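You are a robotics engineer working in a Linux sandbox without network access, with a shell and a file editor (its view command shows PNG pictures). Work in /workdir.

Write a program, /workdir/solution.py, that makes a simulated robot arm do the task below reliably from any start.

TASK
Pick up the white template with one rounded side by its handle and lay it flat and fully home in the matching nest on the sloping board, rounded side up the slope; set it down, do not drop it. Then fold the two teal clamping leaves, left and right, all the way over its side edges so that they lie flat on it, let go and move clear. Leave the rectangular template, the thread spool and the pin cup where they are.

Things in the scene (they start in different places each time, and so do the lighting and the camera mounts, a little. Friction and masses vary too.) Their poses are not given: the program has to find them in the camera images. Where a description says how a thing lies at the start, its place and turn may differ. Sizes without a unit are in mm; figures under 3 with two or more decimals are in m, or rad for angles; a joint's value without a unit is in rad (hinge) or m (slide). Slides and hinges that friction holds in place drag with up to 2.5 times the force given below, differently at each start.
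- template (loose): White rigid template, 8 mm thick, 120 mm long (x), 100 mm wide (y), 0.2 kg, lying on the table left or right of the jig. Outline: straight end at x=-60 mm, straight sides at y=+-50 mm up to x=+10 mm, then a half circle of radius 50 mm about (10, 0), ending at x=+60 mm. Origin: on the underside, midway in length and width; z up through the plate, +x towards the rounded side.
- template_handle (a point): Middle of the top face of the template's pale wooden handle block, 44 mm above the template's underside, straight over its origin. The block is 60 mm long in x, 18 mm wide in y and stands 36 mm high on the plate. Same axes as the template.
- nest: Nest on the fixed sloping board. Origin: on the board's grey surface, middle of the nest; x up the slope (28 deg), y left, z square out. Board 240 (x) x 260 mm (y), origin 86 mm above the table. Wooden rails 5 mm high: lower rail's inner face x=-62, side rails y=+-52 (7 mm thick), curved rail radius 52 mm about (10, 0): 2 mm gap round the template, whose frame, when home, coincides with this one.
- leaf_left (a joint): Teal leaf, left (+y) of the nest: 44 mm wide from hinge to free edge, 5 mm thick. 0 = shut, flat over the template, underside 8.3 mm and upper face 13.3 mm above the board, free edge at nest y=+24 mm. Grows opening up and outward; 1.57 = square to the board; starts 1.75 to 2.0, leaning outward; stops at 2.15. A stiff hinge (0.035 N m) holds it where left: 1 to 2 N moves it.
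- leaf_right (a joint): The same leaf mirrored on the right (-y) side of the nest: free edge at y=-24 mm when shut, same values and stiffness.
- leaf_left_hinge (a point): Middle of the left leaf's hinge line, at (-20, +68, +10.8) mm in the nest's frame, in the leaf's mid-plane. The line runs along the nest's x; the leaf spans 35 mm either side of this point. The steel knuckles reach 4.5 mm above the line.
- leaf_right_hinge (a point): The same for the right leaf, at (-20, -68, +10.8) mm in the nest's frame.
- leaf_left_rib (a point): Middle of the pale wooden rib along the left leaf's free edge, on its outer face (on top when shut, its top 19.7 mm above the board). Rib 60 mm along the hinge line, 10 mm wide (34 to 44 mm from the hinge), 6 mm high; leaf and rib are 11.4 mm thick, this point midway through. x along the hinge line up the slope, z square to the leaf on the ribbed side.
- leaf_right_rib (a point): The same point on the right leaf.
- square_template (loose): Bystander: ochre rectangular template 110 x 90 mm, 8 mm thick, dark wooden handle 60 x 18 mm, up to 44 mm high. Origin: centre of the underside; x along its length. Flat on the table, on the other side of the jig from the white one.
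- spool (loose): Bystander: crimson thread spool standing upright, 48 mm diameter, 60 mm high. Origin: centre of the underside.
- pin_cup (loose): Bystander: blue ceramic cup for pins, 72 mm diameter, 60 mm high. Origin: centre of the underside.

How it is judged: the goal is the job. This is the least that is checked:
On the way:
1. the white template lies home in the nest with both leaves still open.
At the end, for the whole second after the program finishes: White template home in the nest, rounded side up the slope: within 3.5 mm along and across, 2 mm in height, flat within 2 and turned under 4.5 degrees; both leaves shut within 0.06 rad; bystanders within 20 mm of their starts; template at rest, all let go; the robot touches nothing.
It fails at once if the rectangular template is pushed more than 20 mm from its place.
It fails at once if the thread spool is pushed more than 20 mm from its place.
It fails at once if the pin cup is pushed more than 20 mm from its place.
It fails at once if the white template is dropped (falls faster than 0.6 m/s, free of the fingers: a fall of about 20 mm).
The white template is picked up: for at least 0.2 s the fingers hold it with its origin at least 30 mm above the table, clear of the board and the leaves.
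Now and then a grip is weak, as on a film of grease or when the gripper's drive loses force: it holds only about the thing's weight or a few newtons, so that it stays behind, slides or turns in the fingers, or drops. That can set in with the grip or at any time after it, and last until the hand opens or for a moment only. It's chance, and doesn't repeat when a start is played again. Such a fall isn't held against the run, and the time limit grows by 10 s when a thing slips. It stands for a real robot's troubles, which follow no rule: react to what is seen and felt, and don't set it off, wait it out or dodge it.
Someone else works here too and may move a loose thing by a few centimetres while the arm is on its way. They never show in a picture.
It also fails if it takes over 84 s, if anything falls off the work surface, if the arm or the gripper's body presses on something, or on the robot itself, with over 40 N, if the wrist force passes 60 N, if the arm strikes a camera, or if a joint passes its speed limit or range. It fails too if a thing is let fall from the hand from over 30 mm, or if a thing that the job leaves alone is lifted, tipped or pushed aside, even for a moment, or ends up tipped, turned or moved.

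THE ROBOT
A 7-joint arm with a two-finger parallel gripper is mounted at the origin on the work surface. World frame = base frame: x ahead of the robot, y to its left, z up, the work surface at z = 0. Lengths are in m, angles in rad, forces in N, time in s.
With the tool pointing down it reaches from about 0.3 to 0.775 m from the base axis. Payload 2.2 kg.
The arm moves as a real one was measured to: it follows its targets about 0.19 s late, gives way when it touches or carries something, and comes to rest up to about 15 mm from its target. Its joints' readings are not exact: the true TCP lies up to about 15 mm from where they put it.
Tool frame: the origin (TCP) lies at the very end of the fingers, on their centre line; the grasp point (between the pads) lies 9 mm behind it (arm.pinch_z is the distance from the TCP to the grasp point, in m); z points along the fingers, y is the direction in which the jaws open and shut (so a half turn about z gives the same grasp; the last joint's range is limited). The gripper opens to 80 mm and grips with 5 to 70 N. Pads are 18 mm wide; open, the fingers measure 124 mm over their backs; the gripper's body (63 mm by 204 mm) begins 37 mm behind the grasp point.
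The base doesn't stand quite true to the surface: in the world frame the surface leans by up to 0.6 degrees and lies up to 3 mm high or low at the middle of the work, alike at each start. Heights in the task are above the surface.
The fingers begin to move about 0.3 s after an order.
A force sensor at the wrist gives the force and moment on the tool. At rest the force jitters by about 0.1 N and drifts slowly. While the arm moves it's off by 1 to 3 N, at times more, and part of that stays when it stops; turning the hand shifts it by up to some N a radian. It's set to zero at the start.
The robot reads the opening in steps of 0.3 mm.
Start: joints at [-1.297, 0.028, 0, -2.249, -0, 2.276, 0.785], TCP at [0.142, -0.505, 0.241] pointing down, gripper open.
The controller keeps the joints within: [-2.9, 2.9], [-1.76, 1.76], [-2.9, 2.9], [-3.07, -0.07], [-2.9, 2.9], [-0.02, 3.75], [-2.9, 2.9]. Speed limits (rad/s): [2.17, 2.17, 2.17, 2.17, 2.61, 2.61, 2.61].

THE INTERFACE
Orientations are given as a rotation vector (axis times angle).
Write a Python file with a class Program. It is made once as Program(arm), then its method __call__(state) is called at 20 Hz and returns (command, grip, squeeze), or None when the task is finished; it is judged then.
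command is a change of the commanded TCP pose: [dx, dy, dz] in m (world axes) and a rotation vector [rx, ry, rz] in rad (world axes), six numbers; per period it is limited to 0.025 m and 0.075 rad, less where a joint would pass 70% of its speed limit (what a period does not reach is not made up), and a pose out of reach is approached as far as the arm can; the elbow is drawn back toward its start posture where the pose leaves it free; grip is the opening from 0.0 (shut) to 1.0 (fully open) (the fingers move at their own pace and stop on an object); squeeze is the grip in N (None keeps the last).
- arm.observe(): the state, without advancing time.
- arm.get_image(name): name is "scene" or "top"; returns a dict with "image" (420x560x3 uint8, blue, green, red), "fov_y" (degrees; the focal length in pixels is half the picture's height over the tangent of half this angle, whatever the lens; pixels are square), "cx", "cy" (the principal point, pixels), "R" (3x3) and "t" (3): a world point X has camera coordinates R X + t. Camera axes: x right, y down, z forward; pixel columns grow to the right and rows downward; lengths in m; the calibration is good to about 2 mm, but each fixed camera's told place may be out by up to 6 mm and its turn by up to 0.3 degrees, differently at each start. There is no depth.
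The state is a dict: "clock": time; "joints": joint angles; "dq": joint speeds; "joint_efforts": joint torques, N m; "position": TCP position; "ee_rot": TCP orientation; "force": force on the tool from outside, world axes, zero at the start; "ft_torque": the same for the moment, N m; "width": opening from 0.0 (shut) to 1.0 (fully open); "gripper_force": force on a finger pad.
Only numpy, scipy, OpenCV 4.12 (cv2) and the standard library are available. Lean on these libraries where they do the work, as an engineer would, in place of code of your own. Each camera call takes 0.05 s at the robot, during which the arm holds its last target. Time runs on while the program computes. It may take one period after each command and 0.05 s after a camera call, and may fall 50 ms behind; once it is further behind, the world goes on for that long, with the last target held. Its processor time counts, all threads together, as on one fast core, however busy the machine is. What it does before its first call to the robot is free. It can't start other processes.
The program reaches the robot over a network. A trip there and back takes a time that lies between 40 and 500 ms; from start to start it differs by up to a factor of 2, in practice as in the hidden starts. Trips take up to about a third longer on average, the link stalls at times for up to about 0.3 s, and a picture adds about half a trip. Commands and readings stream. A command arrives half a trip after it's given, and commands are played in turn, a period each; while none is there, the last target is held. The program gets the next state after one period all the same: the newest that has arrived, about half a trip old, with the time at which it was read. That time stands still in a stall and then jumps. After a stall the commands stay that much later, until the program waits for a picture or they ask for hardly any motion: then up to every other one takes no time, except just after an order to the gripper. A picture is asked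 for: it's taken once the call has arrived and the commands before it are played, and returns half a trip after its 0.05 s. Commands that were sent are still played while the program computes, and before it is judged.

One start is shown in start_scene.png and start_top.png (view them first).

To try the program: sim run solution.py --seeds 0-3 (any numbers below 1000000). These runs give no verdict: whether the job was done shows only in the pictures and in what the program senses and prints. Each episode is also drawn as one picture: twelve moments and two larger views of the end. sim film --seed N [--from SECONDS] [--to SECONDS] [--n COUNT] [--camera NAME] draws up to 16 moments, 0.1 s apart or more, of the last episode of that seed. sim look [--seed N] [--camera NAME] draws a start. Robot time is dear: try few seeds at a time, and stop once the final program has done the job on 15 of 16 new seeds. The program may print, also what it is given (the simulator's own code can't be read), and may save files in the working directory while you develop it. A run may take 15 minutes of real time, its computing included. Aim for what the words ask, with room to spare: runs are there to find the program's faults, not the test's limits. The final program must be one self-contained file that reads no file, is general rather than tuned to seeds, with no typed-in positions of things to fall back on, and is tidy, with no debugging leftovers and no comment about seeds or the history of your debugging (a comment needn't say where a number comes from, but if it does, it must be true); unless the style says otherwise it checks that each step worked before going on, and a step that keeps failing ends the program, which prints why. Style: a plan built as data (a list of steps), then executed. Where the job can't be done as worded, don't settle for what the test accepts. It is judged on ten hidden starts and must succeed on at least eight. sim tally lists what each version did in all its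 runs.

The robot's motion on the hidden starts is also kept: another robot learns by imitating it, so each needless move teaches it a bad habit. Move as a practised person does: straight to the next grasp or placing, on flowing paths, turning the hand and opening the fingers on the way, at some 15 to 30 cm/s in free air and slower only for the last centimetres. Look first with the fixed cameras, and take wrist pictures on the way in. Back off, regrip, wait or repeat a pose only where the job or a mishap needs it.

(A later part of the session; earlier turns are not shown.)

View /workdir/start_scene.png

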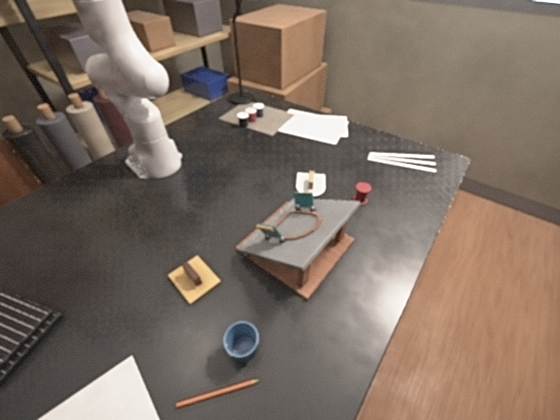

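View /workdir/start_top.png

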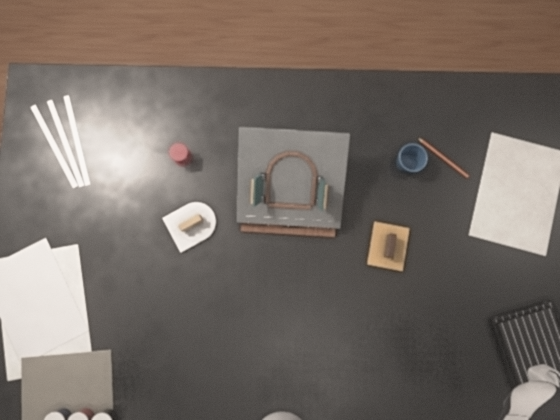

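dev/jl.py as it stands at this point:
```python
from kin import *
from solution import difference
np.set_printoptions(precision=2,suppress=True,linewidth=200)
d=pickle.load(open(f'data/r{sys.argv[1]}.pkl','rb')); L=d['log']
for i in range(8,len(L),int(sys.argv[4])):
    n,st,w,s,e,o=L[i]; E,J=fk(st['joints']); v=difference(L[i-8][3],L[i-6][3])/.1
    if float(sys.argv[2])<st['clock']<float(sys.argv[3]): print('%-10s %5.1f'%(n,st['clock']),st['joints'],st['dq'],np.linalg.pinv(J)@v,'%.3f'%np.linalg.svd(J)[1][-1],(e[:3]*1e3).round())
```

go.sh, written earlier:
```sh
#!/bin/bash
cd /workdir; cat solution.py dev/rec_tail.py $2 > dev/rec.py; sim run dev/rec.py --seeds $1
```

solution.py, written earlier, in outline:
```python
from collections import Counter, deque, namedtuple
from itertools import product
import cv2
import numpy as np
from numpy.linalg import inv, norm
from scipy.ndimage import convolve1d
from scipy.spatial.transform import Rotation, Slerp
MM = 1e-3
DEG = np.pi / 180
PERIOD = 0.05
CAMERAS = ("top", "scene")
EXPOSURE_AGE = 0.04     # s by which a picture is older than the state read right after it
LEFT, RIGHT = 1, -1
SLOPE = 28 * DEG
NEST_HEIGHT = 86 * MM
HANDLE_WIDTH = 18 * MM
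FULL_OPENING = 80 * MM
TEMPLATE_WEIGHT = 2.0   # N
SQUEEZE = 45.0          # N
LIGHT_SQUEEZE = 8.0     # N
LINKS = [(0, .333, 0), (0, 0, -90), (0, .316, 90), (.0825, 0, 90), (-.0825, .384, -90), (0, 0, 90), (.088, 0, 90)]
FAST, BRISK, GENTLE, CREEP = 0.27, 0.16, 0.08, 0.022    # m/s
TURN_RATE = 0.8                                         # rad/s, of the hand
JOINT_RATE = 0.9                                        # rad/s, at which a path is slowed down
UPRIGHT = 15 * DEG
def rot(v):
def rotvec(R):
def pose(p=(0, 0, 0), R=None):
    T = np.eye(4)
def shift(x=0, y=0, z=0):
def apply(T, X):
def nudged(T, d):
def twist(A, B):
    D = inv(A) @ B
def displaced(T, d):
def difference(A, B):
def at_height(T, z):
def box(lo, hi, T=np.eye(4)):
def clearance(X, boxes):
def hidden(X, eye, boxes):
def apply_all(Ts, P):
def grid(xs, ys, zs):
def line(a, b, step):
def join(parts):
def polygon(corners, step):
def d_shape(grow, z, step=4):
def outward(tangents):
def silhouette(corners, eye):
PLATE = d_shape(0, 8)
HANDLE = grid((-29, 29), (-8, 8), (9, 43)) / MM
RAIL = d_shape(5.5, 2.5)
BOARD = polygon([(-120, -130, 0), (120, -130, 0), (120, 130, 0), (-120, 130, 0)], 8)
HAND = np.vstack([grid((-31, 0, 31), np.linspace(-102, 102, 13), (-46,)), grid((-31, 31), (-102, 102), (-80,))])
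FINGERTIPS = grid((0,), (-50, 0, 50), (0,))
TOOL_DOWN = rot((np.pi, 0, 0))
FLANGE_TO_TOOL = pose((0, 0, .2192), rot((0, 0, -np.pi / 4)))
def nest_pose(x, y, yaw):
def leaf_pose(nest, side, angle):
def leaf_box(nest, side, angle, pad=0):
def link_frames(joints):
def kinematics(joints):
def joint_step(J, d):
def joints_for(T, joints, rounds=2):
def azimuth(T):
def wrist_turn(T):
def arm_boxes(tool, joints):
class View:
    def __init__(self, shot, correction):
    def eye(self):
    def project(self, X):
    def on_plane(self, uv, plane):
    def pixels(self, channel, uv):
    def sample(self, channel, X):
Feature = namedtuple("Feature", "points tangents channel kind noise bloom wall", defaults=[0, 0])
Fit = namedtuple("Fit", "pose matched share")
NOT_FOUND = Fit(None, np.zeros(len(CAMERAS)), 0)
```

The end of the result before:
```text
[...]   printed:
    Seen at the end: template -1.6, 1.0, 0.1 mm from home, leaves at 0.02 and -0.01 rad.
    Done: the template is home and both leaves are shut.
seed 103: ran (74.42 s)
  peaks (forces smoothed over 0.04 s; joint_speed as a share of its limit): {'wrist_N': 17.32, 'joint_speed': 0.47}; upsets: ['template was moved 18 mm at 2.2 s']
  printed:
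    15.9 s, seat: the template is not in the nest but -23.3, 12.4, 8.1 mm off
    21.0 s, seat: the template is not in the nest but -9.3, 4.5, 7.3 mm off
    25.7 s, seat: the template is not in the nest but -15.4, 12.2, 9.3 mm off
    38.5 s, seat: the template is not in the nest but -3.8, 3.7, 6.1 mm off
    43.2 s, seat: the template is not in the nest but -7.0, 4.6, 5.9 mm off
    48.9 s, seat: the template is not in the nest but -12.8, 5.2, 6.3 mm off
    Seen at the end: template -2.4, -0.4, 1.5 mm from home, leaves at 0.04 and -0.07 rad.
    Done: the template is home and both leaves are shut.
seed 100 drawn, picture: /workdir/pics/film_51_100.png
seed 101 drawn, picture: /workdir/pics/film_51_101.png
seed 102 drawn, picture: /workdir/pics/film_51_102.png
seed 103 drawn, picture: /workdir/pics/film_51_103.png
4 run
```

```bash
cd /workdir && dev/go.sh 103
```

View /workdir/pics/film_51_103.png

```text
seed 103: ran (62.75 s, 0.17 s of it while the program computed)
  peaks (forces smoothed over 0.04 s; joint_speed as a share of its limit): {'wrist_N': 15.55, 'joint_speed': 0.47}; upsets: ['template was moved 18 mm at 2.2 s']
  printed:
       0.0 None/find_jig [ 0.  0.  0. -0. -0.  0.] n=[151.  98.] 1.00
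       0.0 None/settle_template [ 515.4 -368.3   -1.7    0.2    0.2    3.4] n=[138. 136.] 0.99
       3.2 reach/settle_template [ 514.  -386.2   -1.5    0.3    0.1    3.9] n=[ 0. 79.] 0.88
       10.5 land/find_held [ 18.  -15.6  39.8   0.3  -5.2  -0.1] n=[ 0. 62.] 0.65
       10.5 land/find_held [-6.1  8.9 22.   1.2 -0.6 -0.1] n=[ 0. 74.] 0.93
       10.5 land/find_held [ 8.9 -7.7 34.6  0.2 -5.1 -0.1] n=[ 0. 71.] 0.88
       14.1 seat/find_held [-22.2  12.5   8.1  -0.3  -0.4   0.8] n=[ 4. 66.] 1.00
    15.9 s, seat: the template is not in the nest but -22.2, 12.5, 8.1 mm off
       16.0 land/find_held [ 20.6 -10.9  36.1   0.3  -4.7   0.2] n=[ 0. 71.] 0.68
       16.0 land/find_held [ 3.4  8.6 21.6  1.2  0.3 -0.1] n=[ 0. 71.] 0.88
       16.0 land/find_held [12.5 -3.5 30.8  0.3 -4.7  0.2] n=[ 0. 75.] 0.94
       19.3 seat/find_held [-10.8   5.1   7.2  -0.8  -0.2   0.8] n=[11. 64.] 0.91
    21.0 s, seat: the template is not in the nest but -10.8, 5.1, 7.2 mm off
       21.2 land/find_held [ 14.9 -11.2  35.   -0.1  -4.5   0.4] n=[ 0. 69.] 0.80
       24.1 seat/find_held [-19.2  12.1  13.9  -0.8   0.2   0.7] n=[11. 69.] 0.93
    25.7 s, seat: the template is not in the nest but -19.2, 12.1, 13.9 mm off
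       28.4 recover/settle_template [-2.7  8.3  4.4  4.3 -0.  -5.3] n=[53. 87.] 0.86
       29.8 reach/settle_template [-2.8  7.8  4.5  4.4 -0.  -3.4] n=[40. 91.] 0.92
       33.2 land/find_held [ 7.3  3.6 38.4 -0.1 -4.8  0.3] n=[ 2. 82.] 0.82
       36.9 seat/find_held [-3.9  4.   6.2 -0.3 -0.9  1.1] n=[ 9. 64.] 0.90
    38.3 s, seat: the template is not in the nest but -3.9, 4.0, 6.2 mm off
       38.5 land/find_held [ 9.3 -6.7 32.1  0.1 -4.5  0.5] n=[ 2. 73.] 0.79
       38.5 land/find_held [ 3.3  0.1 26.5  1.7 -1.2  0.5] n=[ 0. 70.] 0.90
       38.5 land/find_held [ 6.6 -4.3 30.6  0.  -4.4  0.5] n=[ 5. 73.] 0.93
       41.6 seat/find_held [-6.   3.9  5.9 -0.6 -0.5  0.8] n=[11. 63.] 0.90
    43.1 s, seat: the template is not in the nest but -6.0, 3.9, 5.9 mm off
       43.2 land/find_held [11.7 -8.3 34.2  0.  -4.7  0.5] n=[ 0. 74.] 0.93
       46.2 seat/find_held [-16.5  12.2   9.8  -0.9   0.2   0.6] n=[11. 64.] 0.91
    48.0 s, seat: the template is not in the nest but -16.5, 12.2, 9.8 mm off
       50.9 recover/settle_template [-2.4  6.9  4.6  4.4 -0.1 -4.9] n=[51. 87.] 0.83
       52.5 reach/settle_template [-2.7  6.7  4.6  4.4 -0.2 -4.8] n=[39. 92.] 0.93
       56.0 land/find_held [ 9.2  1.7 38.9 -0.3 -4.8  0.4] n=[ 0. 79.] 0.88
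       59.8 seat/find_held [-4.1  5.8  5.9 -0.2 -1.   1.1] n=[ 9. 67.] 0.92
    61.3 s, seat: the template is not in the nest but -4.1, 5.8, 5.9 mm off
    Giving up at 'seat': the template is not in the nest but -4.1, 5.8, 5.9 mm off
    id 7552 leaves {1: 1.87, -1: 1.87} grasp [ 0.  0. 25.] hold [ 2.  -6.4 23.3]
        reach 0.5-52.5 Fmax 2 dq 0.79 ;    descend 3.2-54.5 Fmax 1 dq 0.43 ;    grip 5.5-54.8 Fmax 1 dq 0.05 ;    carry 6.1-55.8 Fmax 5 dq 1.23 ;    land 10.3-58.4 Fmax 2 dq 0.77 ;    seat 12.7-61.2 Fmax 10 dq 0.84 ;
seed 103 drawn, picture: /workdir/pics/film_52_103.png
1 run
```

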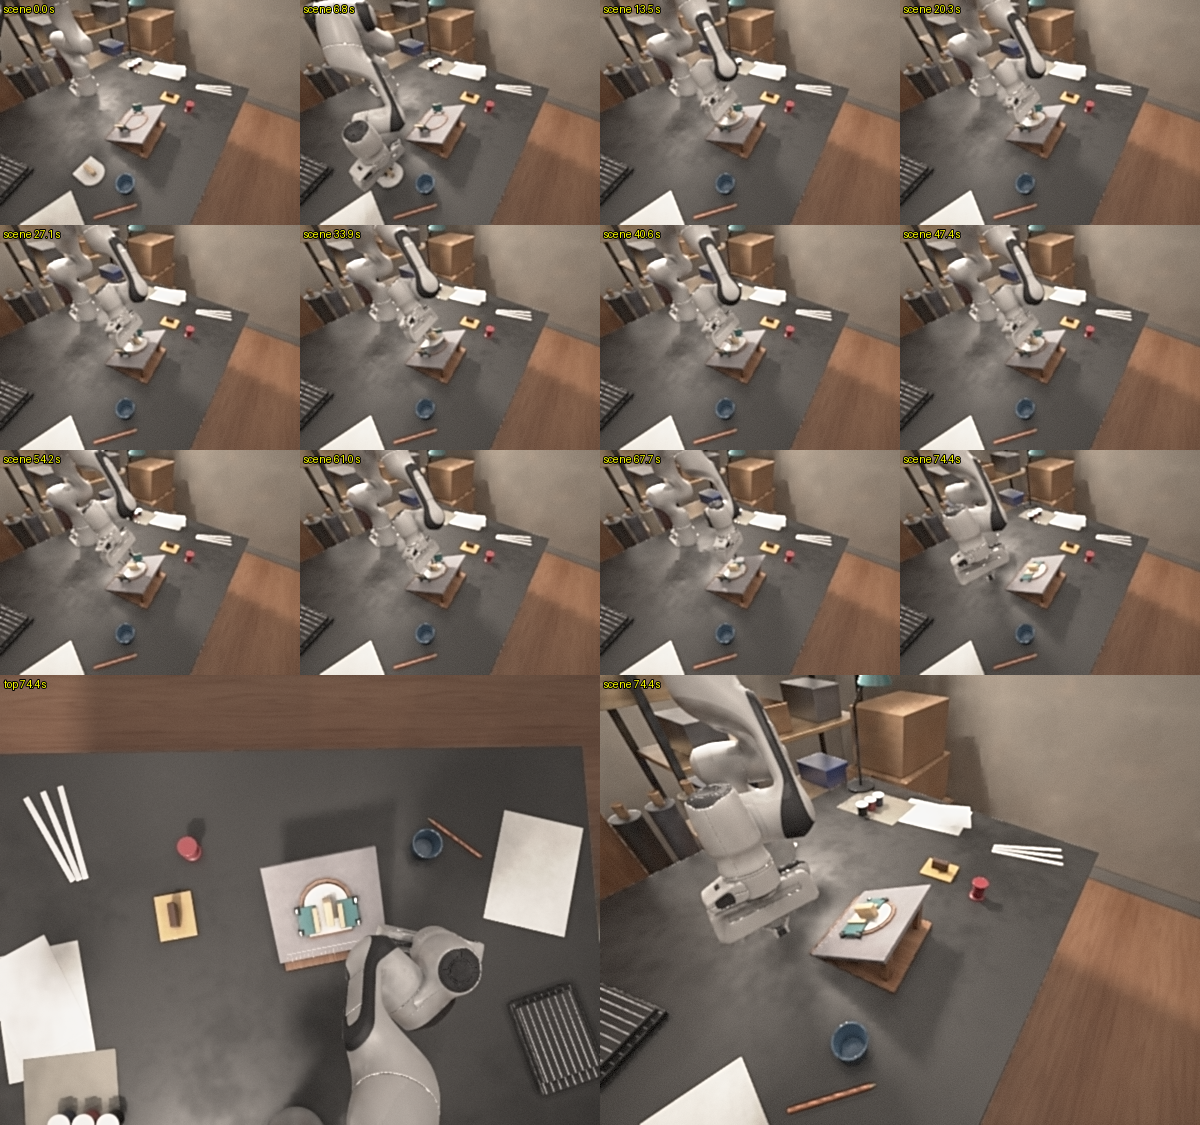

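```bash
cd /workdir/dev && cat > v.py <<'EOF'
import sys,pickle; sys.path.insert(0,'/workdir')
from solution import *
D=pickle.load(open('/workdir/data/r7552.pkl','rb')); S=D['shots']; N=D['nest']
print(N[:3,3],np.degrees(np.arctan2(-N[0,1],N[1,1])))
out=[]
for a,b in zip(S[::2],S[1::2]):
    if b['step'] in('land','seat') and len(out)<4:
        v=View(b['shot'],D['corr'][0]); st=b['state']; print(v.eye,st['joints'].round(2))
        im=b['shot']['image']; o=v.project(N[:3,3])-60; z=4
        im=cv2.warpAffine(im,np.array([[z,0,-o[0]*z],[0,z,-o[1]*z]]),(480,480),flags=cv2.INTER_CUBIC)
        X=apply(tool_pose(st)@inv(b['hold']),PLATE[0]); h=hidden(X,v.eye,arm_boxes(tool_pose(st),st['joints']))
        for p,hh in zip(v.project(X),h): cv2.circle(im,tuple(((p-o)*z).astype(int)),2,(0,0,255) if hh else (0,255,0),-1)
        out.append(im)
cv2.imwrite('/workdir/pics/v.png',np.hstack(out))
import glob
for f in sorted(glob.glob('/workdir/data/r*.pkl')):
    D=pickle.load(open(f,'rb')); N=D['nest']; print(f[-8:-4],N[:2,3].round(3),np.degrees(np.arctan2(-N[0,1],N[1,1])).round(), View(D['shots'][1]['shot'],np.zeros(6)).eye.round(2),View(D['shots'][0]['shot'],np.zeros(6)).eye.round(2))
EOF
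python v.py
```

```text
[ 0.53244559 -0.07677022  0.08294341] 10.38608617241116
[ 0.41176194 -0.02002736  1.22995804] [-0.3   0.23  0.25 -2.38  1.84  3.04 -1.29]
[ 0.41176194 -0.02002736  1.22995804] [ 0.03  0.27 -0.05 -2.4   1.71  3.03 -1.11]
[ 0.41176194 -0.02002736  1.22995804] [ 0.04  0.22 -0.09 -2.39  1.72  2.98 -1.12]
[ 0.41176194 -0.02002736  1.22995804] [ 0.11  0.29 -0.13 -2.38  1.64  3.02 -1.02]
0009 [0.52  0.004] 2.0 [ 0.42 -0.01  1.25] [ 0.9  -0.46  0.64]
0543 [ 0.607 -0.034] -12.0 [ 0.9  -0.43  0.64] [ 0.39 -0.02  1.25]
1732 [0.607 0.028] -8.0 [ 0.39 -0.02  1.23] [ 0.88 -0.46  0.62]
1899 [ 0.576 -0.029] 8.0 [ 0.4  -0.01  1.25] [ 0.89 -0.44  0.63]
2326 [0.609 0.023] 8.0 [0.42 0.   1.24] [ 0.92 -0.45  0.61]
3632 [0.61  0.001] -10.0 [ 0.43 -0.02  1.25] [ 0.89 -0.44  0.64]
4368 [ 0.542 -0.06 ] -12.0 [0.4  0.01 1.25] [ 0.9  -0.44  0.64]
4862 [ 0.619 -0.05 ] -13.0 [ 0.4  -0.02  1.25] [ 0.88 -0.43  0.64]
4906 [0.634 0.   ] -14.0 [ 0.41 -0.02  1.22] [ 0.89 -0.45  0.65]
6011 [ 0.663 -0.037] -6.0 [ 0.89 -0.46  0.64] [0.4  0.   1.24]
6853 [ 0.663 -0.038] -6.0 [0.4  0.   1.24] [ 0.89 -0.46  0.64]
6905 [0.559 0.091] 13.0 [ 0.39 -0.01  1.24] [ 0.89 -0.47  0.62]
7070 [ 0.606 -0.034] -12.0 [ 0.39 -0.02  1.25] [ 0.9  -0.43  0.64]
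7098 [ 0.578 -0.008] -7.0 [ 0.43 -0.01  1.25] [ 0.91 -0.45  0.64]
7552 [ 0.532 -0.077] 10.0 [ 0.41 -0.02  1.23] [ 0.88 -0.44  0.64]
9520 [0.556 0.06 ] -9.0 [ 0.41 -0.    1.24] [ 0.89 -0.44  0.65]
9539 [ 0.561 -0.021] -3.0 [ 0.43 -0.02  1.24] [ 0.89 -0.45  0.65]
```

View /workdir/pics/v.png

```bash
cd /workdir && python dev/jl.py 7552 6 13 4;python dev/jl.py 0009 6 16 6
```

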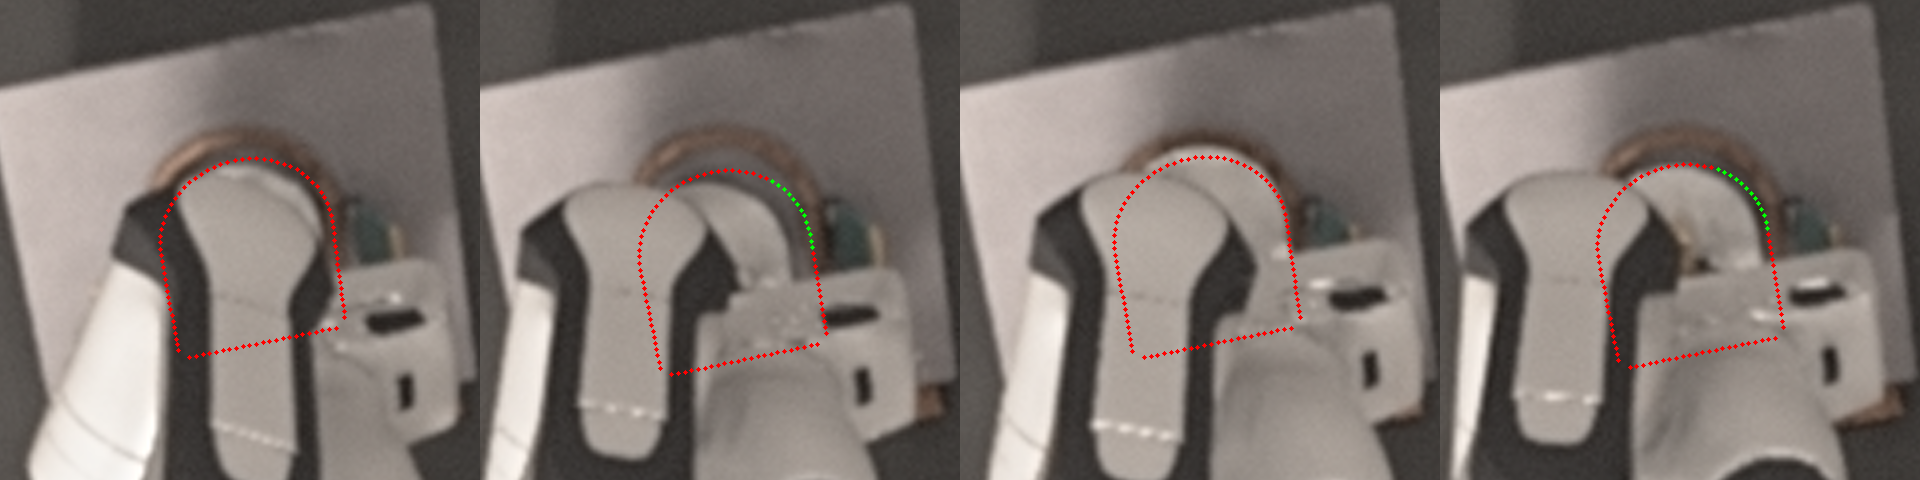

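```text
carry        6.2 [-0.73  0.74  0.09 -1.81 -0.1   2.54  0.13] [ 0.02 -0.   -0.02 -0.    0.03  0.   -0.02] [ 0.   -0.   -0.   -0.01 -0.    0.    0.  ] 0.174 [-2.  1.  2.]
carry        6.4 [-0.72  0.74  0.08 -1.81 -0.09  2.54  0.13] [ 0.03 -0.   -0.03  0.    0.03 -0.   -0.02] [ 0. -0. -0. -0. -0.  0.  0.] 0.174 [-2.  1.  2.]
carry        6.6 [-0.72  0.74  0.08 -1.81 -0.09  2.54  0.13] [ 0.02 -0.   -0.03  0.    0.03 -0.   -0.02] [-0.01 -0.17  0.01 -0.1   0.01 -0.11 -0.  ] 0.174 [-2.  1.  2.]
carry        6.8 [-0.71  0.74  0.07 -1.81 -0.08  2.54  0.12] [ 0.02 -0.02 -0.01 -0.    0.03 -0.   -0.02] [-0.03 -0.35  0.03 -0.23  0.02 -0.14 -0.01] 0.173 [-2.  1.  6.]
carry        7.0 [-0.71  0.72  0.07 -1.81 -0.07  2.52  0.12] [ 0.01 -0.21 -0.01 -0.04  0.04 -0.15 -0.03] [-0.03 -0.35  0.03 -0.13  0.03 -0.22 -0.02] 0.174 [-4.  3. 15.]
carry        7.2 [-0.71  0.66  0.07 -1.82 -0.07  2.48  0.11] [ 0.   -0.35 -0.   -0.07  0.05 -0.27 -0.03] [-0.02 -0.33  0.03 -0.08  0.03 -0.25 -0.02] 0.175 [-5.  3. 18.]
carry        7.3 [-0.71  0.59  0.07 -1.83 -0.06  2.43  0.11] [ 0.   -0.34 -0.   -0.04  0.04 -0.3  -0.03] [-0.01 -0.34  0.03 -0.11  0.03 -0.21 -0.01] 0.175 [-4.  3. 17.]
carry        7.6 [-0.71  0.52  0.07 -1.84 -0.05  2.36  0.1 ] [ 0.02 -0.31  0.   -0.05  0.05 -0.24 -0.02] [ 0.06 -0.45  0.08 -0.6   0.06  0.4   0.1 ] 0.176 [-4.  7.  9.]
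carry        7.8 [-0.7   0.46  0.07 -1.87 -0.03  2.35  0.1 ] [ 0.11 -0.37  0.   -0.34  0.1   0.    0.  ] [ 0.13 -0.55  0.14 -0.87  0.1   0.49  0.18] 0.179 [-6. 24.  1.]
carry        8.0 [-0.67  0.38  0.08 -1.97 -0.01  2.39  0.11] [ 0.19 -0.43  0.12 -0.68  0.15  0.39  0.1 ] [ 0.14 -0.51  0.18 -0.83  0.14  0.48  0.12] 0.189 [-10.  38.  -4.]
carry        8.2 [-0.62  0.29  0.11 -2.13  0.03  2.48  0.13] [ 0.22 -0.45  0.18 -0.73  0.19  0.44  0.14] [ 0.16 -0.45  0.2  -0.71  0.17  0.44  0.13] 0.202 [-13.  33.  -2.]
carry        8.4 [-0.58  0.2   0.15 -2.26  0.07  2.57  0.16] [ 0.23 -0.42  0.19 -0.64  0.24  0.4   0.13] [ 0.18 -0.4   0.23 -0.61  0.21  0.4   0.13] 0.208 [-13.  29.  -0.]
carry        8.6 [-0.53  0.12  0.19 -2.38  0.12  2.64  0.19] [ 0.28 -0.37  0.2  -0.54  0.27  0.38  0.14] [ 0.12 -0.26  0.25 -0.5   0.41  0.54 -0.16] 0.203 [-11.  29.   0.]
carry        8.8 [-0.47  0.06  0.23 -2.48  0.19  2.73  0.2 ] [ 0.32 -0.26  0.17 -0.47  0.51  0.55 -0.01] [ 0.03  0.17  0.16 -0.25  0.66  0.81 -0.5 ] 0.182 [-8. 17. -3.]
carry        9.0 [-0.41  0.03  0.25 -2.56  0.35  2.86  0.13] [ 0.27  0.01  0.08 -0.32  1.15  0.73 -0.82] [ 0.02  0.14  0.09 -0.05  0.55  0.4  -0.45] 0.142 [ -4.  -1. -10.]
carry        9.2 [-0.37  0.04  0.27 -2.6   0.6   2.97 -0.07] [ 0.05  0.12  0.13 -0.02  1.16  0.35 -1.  ] [-0.02  0.14  0.17  0.02  0.85  0.28 -0.72] 0.098 [ 2. -6. -8.]
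carry        9.4 [-0.37  0.07  0.31 -2.59  0.84  3.03 -0.28] [-0.02  0.15  0.22  0.09  1.21  0.23 -1.06] [-0.13  0.18  0.22  0.12  0.99  0.2  -0.93] 0.076 [ 5. -7. -5.]
carry        9.6 [-0.39  0.1   0.36 -2.56  1.08  3.07 -0.5 ] [-0.18  0.17  0.27  0.19  1.2   0.13 -1.16] [-0.13  0.16  0.18  0.16  0.76  0.1  -0.74] 0.064 [ 5. -8. -3.]
carry        9.8 [-0.43  0.14  0.4  -2.52  1.28  3.08 -0.71] [-0.14  0.18  0.13  0.22  0.91  0.04 -0.96] [-0.11  0.14  0.12  0.16  0.64  0.06 -0.67] 0.059 [ 4. -4. -0.]
carry       10.0 [-0.44  0.17  0.41 -2.48  1.44  3.09 -0.88] [-0.02  0.15 -0.    0.2   0.72  0.01 -0.76] [-0.07  0.11  0.06  0.15  0.54  0.03 -0.57] 0.057 [ 2. -1.  1.]
carry       10.2 [-0.44  0.2   0.41 -2.44  1.57  3.09 -1.02] [ 0.    0.11 -0.03  0.16  0.57  0.   -0.61] [-0.04  0.07  0.02  0.12  0.54 -0.06 -0.58] 0.056 [0. 0. 0.]
land        10.4 [-0.43  0.22  0.39 -2.41  1.68  3.09 -1.13] [ 0.16  0.08 -0.19  0.13  0.5   0.   -0.52] [-0.01  0.04 -0.04  0.1   0.54 -0.11 -0.58] 0.056 [-0.  4. -0.]
land        11.2 [-0.3   0.23  0.25 -2.38  1.84  3.04 -1.29] [ 0.   -0.   -0.01  0.    0.   -0.   -0.  ] [ 0.01 -0.01 -0.01 -0.    0.1  -0.01 -0.09] 0.067 [-3.  1.  6.]
land        11.5 [-0.3   0.23  0.25 -2.38  1.84  3.04 -1.29] [ 0.07 -0.   -0.07 -0.    0.    0.   -0.  ] [ 0.01 -0.05  0.01 -0.04  0.04 -0.01 -0.01] 0.068 [-4.  2.  6.]
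land        11.7 [-0.28  0.23  0.23 -2.38  1.84  3.04 -1.29] [ 0.17 -0.   -0.14 -0.    0.04 -0.    0.  ] [ 0.04  0.05 -0.    0.02  0.16  0.04 -0.13] 0.068 [-4.  3.  5.]
land        11.9 [-0.23  0.23  0.19 -2.38  1.87  3.04 -1.3 ] [ 0.22  0.01 -0.17 -0.    0.14  0.   -0.08] [ 0.05  0.05 -0.01  0.03  0.2   0.02 -0.18] 0.068 [-4.  2.  0.]
land        12.1 [-0.19  0.24  0.16 -2.38  1.89  3.04 -1.31] [ 0.18  0.02 -0.17 -0.    0.08 -0.03 -0.05] [ 0.02  0.06 -0.02  0.05  0.1   0.01 -0.1 ] 0.069 [-2. -0. -1.]
land        12.2 [-0.16  0.24  0.13 -2.38  1.91  3.03 -1.32] [ 0.17  0.04 -0.19  0.02  0.09 -0.03 -0.09] [ 0.02  0.08 -0.03  0.06  0.13 -0.   -0.14] 0.071 [ 1. -1. -0.]
land        12.4 [-0.13  0.25  0.09 -2.37  1.92  3.03 -1.34] [ 0.16  0.07 -0.18  0.05  0.07 -0.05 -0.06] [ 0.02  0.08 -0.02  0.07  0.09  0.   -0.1 ] 0.074 [ 2.  1. -0.]
seat        12.7 [-0.1   0.27  0.05 -2.36  1.94  3.02 -1.35] [ 0.16  0.03 -0.15  0.03  0.04  0.01 -0.02] [ 0.02  0.07 -0.01  0.06  0.06 -0.   -0.06] 0.076 [0. 0. 0.]
seat        12.8 [-0.06  0.27  0.02 -2.36  1.94  3.02 -1.35] [ 0.15  0.   -0.15  0.    0.03 -0.01 -0.  ] [ 0.02  0.05 -0.01  0.04  0.05  0.   -0.05] 0.077 [-0. -0. -0.]
descend      6.1 [ 0.29  0.58  0.24 -2.02 -0.24  2.57  2.01] [ 0.09  0.15 -0.12 -0.    0.05  0.16 -0.  ] [ 0.01  0.18 -0.03  0.04 -0.03  0.13 -0.01] 0.193 [-0. -2. -0.]
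descend      6.4 [ 0.31  0.62  0.21 -2.02 -0.23  2.61  2.  ] [ 0.08  0.09 -0.1   0.01  0.05  0.09 -0.03] [ 0.02  0.1  -0.03  0.03 -0.03  0.07  0.02] 0.194 [ 0.  3. -0.]
descend      6.7 [ 0.34  0.64  0.18 -2.01 -0.21  2.62  1.99] [ 0.09  0.02 -0.07  0.02  0.06  0.02 -0.04] [ 0.02  0.02 -0.01  0.02 -0.01  0.01  0.01] 0.194 [0. 2. 0.]
grip         7.0 [ 0.36  0.64  0.17 -2.01 -0.19  2.63  1.98] [ 0.06  0.   -0.06  0.    0.06  0.02 -0.05] [ 0.   -0.02 -0.   -0.02 -0.01  0.01  0.  ] 0.193 [ 0. -0.  0.]
grip         7.3 [ 0.38  0.64  0.15 -2.01 -0.17  2.63  1.97] [ 0.05 -0.   -0.05  0.    0.06  0.01 -0.04] [-0.   -0.02 -0.   -0.02 -0.    0.01  0.  ] 0.193 [-0. -0.  1.]
carry        7.6 [ 0.39  0.64  0.14 -2.01 -0.16  2.63  1.96] [ 0.03 -0.   -0.03  0.    0.04  0.   -0.02] [ 0.   -0.01 -0.   -0.01 -0.    0.01  0.  ] 0.193 [-1. -0.  1.]
carry        7.9 [ 0.4   0.63  0.13 -2.01 -0.14  2.63  1.95] [ 0.04 -0.01 -0.04  0.    0.05  0.   -0.03] [-0.01 -0.17  0.01 -0.07  0.01 -0.13 -0.  ] 0.194 [-1. -0.  1.]
carry        8.2 [ 0.41  0.6   0.12 -2.01 -0.13  2.61  1.93] [ 0.01 -0.25  0.   -0.03  0.09 -0.21 -0.06] [-0.05 -0.34  0.06 -0.12  0.06 -0.22 -0.04] 0.194 [-3. -2. -0.]
carry        8.5 [ 0.42  0.51  0.12 -2.02 -0.1   2.53  1.92] [ 0.01 -0.37  0.   -0.04  0.09 -0.31 -0.07] [-0.04 -0.33  0.05 -0.05  0.07 -0.28 -0.05] 0.194 [-5. -2. -0.]
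carry        8.8 [ 0.42  0.41  0.12 -2.02 -0.07  2.43  1.9 ] [ 0.01 -0.3  -0.01 -0.    0.07 -0.3  -0.08] [-0.05 -0.32  0.03 -0.06  0.05 -0.24 -0.1 ] 0.194 [-4. -1.  0.]
carry        9.1 [ 0.42  0.31  0.09 -2.07 -0.06  2.39  1.82] [-0.06 -0.37 -0.15 -0.4  -0.    0.11 -0.49] [-0.2  -0.45 -0.08 -0.73 -0.18  0.61 -0.55] 0.198 [-5.  1. -3.]
carry        9.4 [ 0.36  0.19  0.04 -2.25 -0.07  2.5   1.61] [-0.26 -0.38 -0.2  -0.64 -0.12  0.43 -0.81] [-0.27 -0.4  -0.14 -0.63 -0.17  0.41 -0.77] 0.213 [-7.  1.  2.]
carry        9.7 [ 0.28  0.08 -0.02 -2.42 -0.09  2.63  1.34] [-0.27 -0.33 -0.21 -0.51  0.    0.39 -0.91] [-0.28 -0.28 -0.16 -0.45  0.07  0.39 -0.88] 0.224 [-7.  0.  4.]
carry       10.0 [ 0.21  0.01 -0.08 -2.54 -0.08  2.73  1.09] [-0.19 -0.2  -0.2  -0.33  0.11  0.33 -0.87] [-0.19 -0.14 -0.18 -0.29  0.06  0.36 -0.75] 0.208 [-4. -0.  2.]
carry       10.3 [ 0.17 -0.02 -0.14 -2.63 -0.01  2.87  0.83] [-0.08  0.04 -0.14 -0.29  0.42  0.73 -0.84] [-0.06  0.34 -0.11 -0.17  0.22  0.92 -0.55] 0.147 [-2. -1. -1.]
carry       10.6 [ 0.15  0.03 -0.11 -2.7   0.25  3.11  0.55] [-0.24  0.28  0.5  -0.05  1.11  0.58 -0.96] [-0.07  0.22  0.21  0.03  0.64  0.37 -0.52] 0.047 [ 3.  0. -2.]
carry       10.9 [-0.02  0.1   0.12 -2.69  0.46  3.22  0.37] [-0.62  0.14  0.66  0.02  0.15  0.23 -0.17] [-0.44  0.16  0.51  0.05  0.24  0.22 -0.21] 0.030 [ 6. -3.  2.]
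carry       11.2 [-0.18  0.13  0.27 -2.69  0.45  3.29  0.36] [-0.52  0.12  0.47  0.   -0.16  0.24 -0.  ] [-0.83  0.11  0.8  -0.07 -0.14  0.3   0.1 ] 0.040 [3. 0. 1.]
seat        12.0 [-0.33  0.18  0.39 -2.69  0.31  3.35  0.45] [-0.01  0.    0.01  0.   -0.03  0.01  0.02] [-0.23  0.03  0.19 -0.01 -0.13  0.05  0.09] 0.063 [-2.  3.  1.]
seat        12.3 [-0.33  0.19  0.39 -2.69  0.28  3.37  0.48] [ 0.05  0.06 -0.05 -0.   -0.04  0.06  0.05] [ 0.23  0.13 -0.16  0.07  0.14  0.07 -0.07] 0.067 [-2.  1.  0.]
seat        12.6 [-0.3   0.22  0.35 -2.68  0.26  3.38  0.5 ] [ 0.14  0.13 -0.16  0.07 -0.07  0.05  0.06] [ 0.11  0.13 -0.1   0.07  0.05  0.05 -0.06] 0.079 [-0.  1. -0.]
seat        12.9 [-0.26  0.25  0.31 -2.66  0.24  3.4   0.52] [ 0.11  0.1  -0.13  0.05 -0.08  0.06  0.06] [ 0.06  0.09 -0.05  0.04  0.02  0.06 -0.03] 0.092 [-1.  1. -0.]
seat        13.2 [-0.23  0.28  0.28 -2.65  0.22  3.42  0.54] [ 0.09  0.08 -0.11  0.04 -0.08  0.05  0.07] [ 0.04  0.08 -0.03  0.04  0.02  0.05 -0.02] 0.101 [-1.  0. -0.]
release     13.9 [-0.2   0.29  0.24 -2.65  0.18  3.42  0.57] [ 0.  0.  0. -0. -0. -0.  0.] [ 0.02  0.08 -0.02  0.04  0.01  0.04 -0.01] 0.105 [0. 0. 0.]
release     14.2 [-0.2   0.29  0.23 -2.65  0.16  3.42  0.58] [ 0.03  0.01 -0.05  0.01 -0.09  0.01  0.07] [-0.01  0.04  0.    0.01 -0.01  0.    0.  ] 0.106 [ 0. -0.  0.]
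fold left   14.9 [-0.18  0.29  0.21 -2.64  0.13  3.42  0.61] [ 0.01 -0.   -0.02 -0.   -0.03 -0.    0.02] [-0.   -0.01  0.   -0.01 -0.   -0.01  0.  ] 0.108 [-2.  0.  1.]
fold left   15.2 [-0.15  0.25  0.18 -2.63  0.13  3.31  0.62] [ 0.25 -0.4  -0.27  0.06 -0.   -0.95  0.07] [ 0.27 -0.6  -0.24 -0.06  0.14 -1.    0.01] 0.089 [2. 1. 2.]
fold left   15.6 [-0.07  0.1   0.09 -2.61  0.07  3.    0.68] [ 0.14 -0.42 -0.11  0.03 -0.19 -0.76  0.18] [ 0.1  -0.34 -0.11  0.05 -0.28 -0.75  0.24] 0.108 [-5. -3. -2.]
fold left   15.8 [-0.01  0.02  0.09 -2.62  0.05  2.89  0.7 ] [ 0.25 -0.11  0.12 -0.17 -0.   -0.    0.02] [ 0.2  -0.15  0.21 -0.3   0.08  0.22 -0.07] 0.148 [-8. -4. -3.]
```

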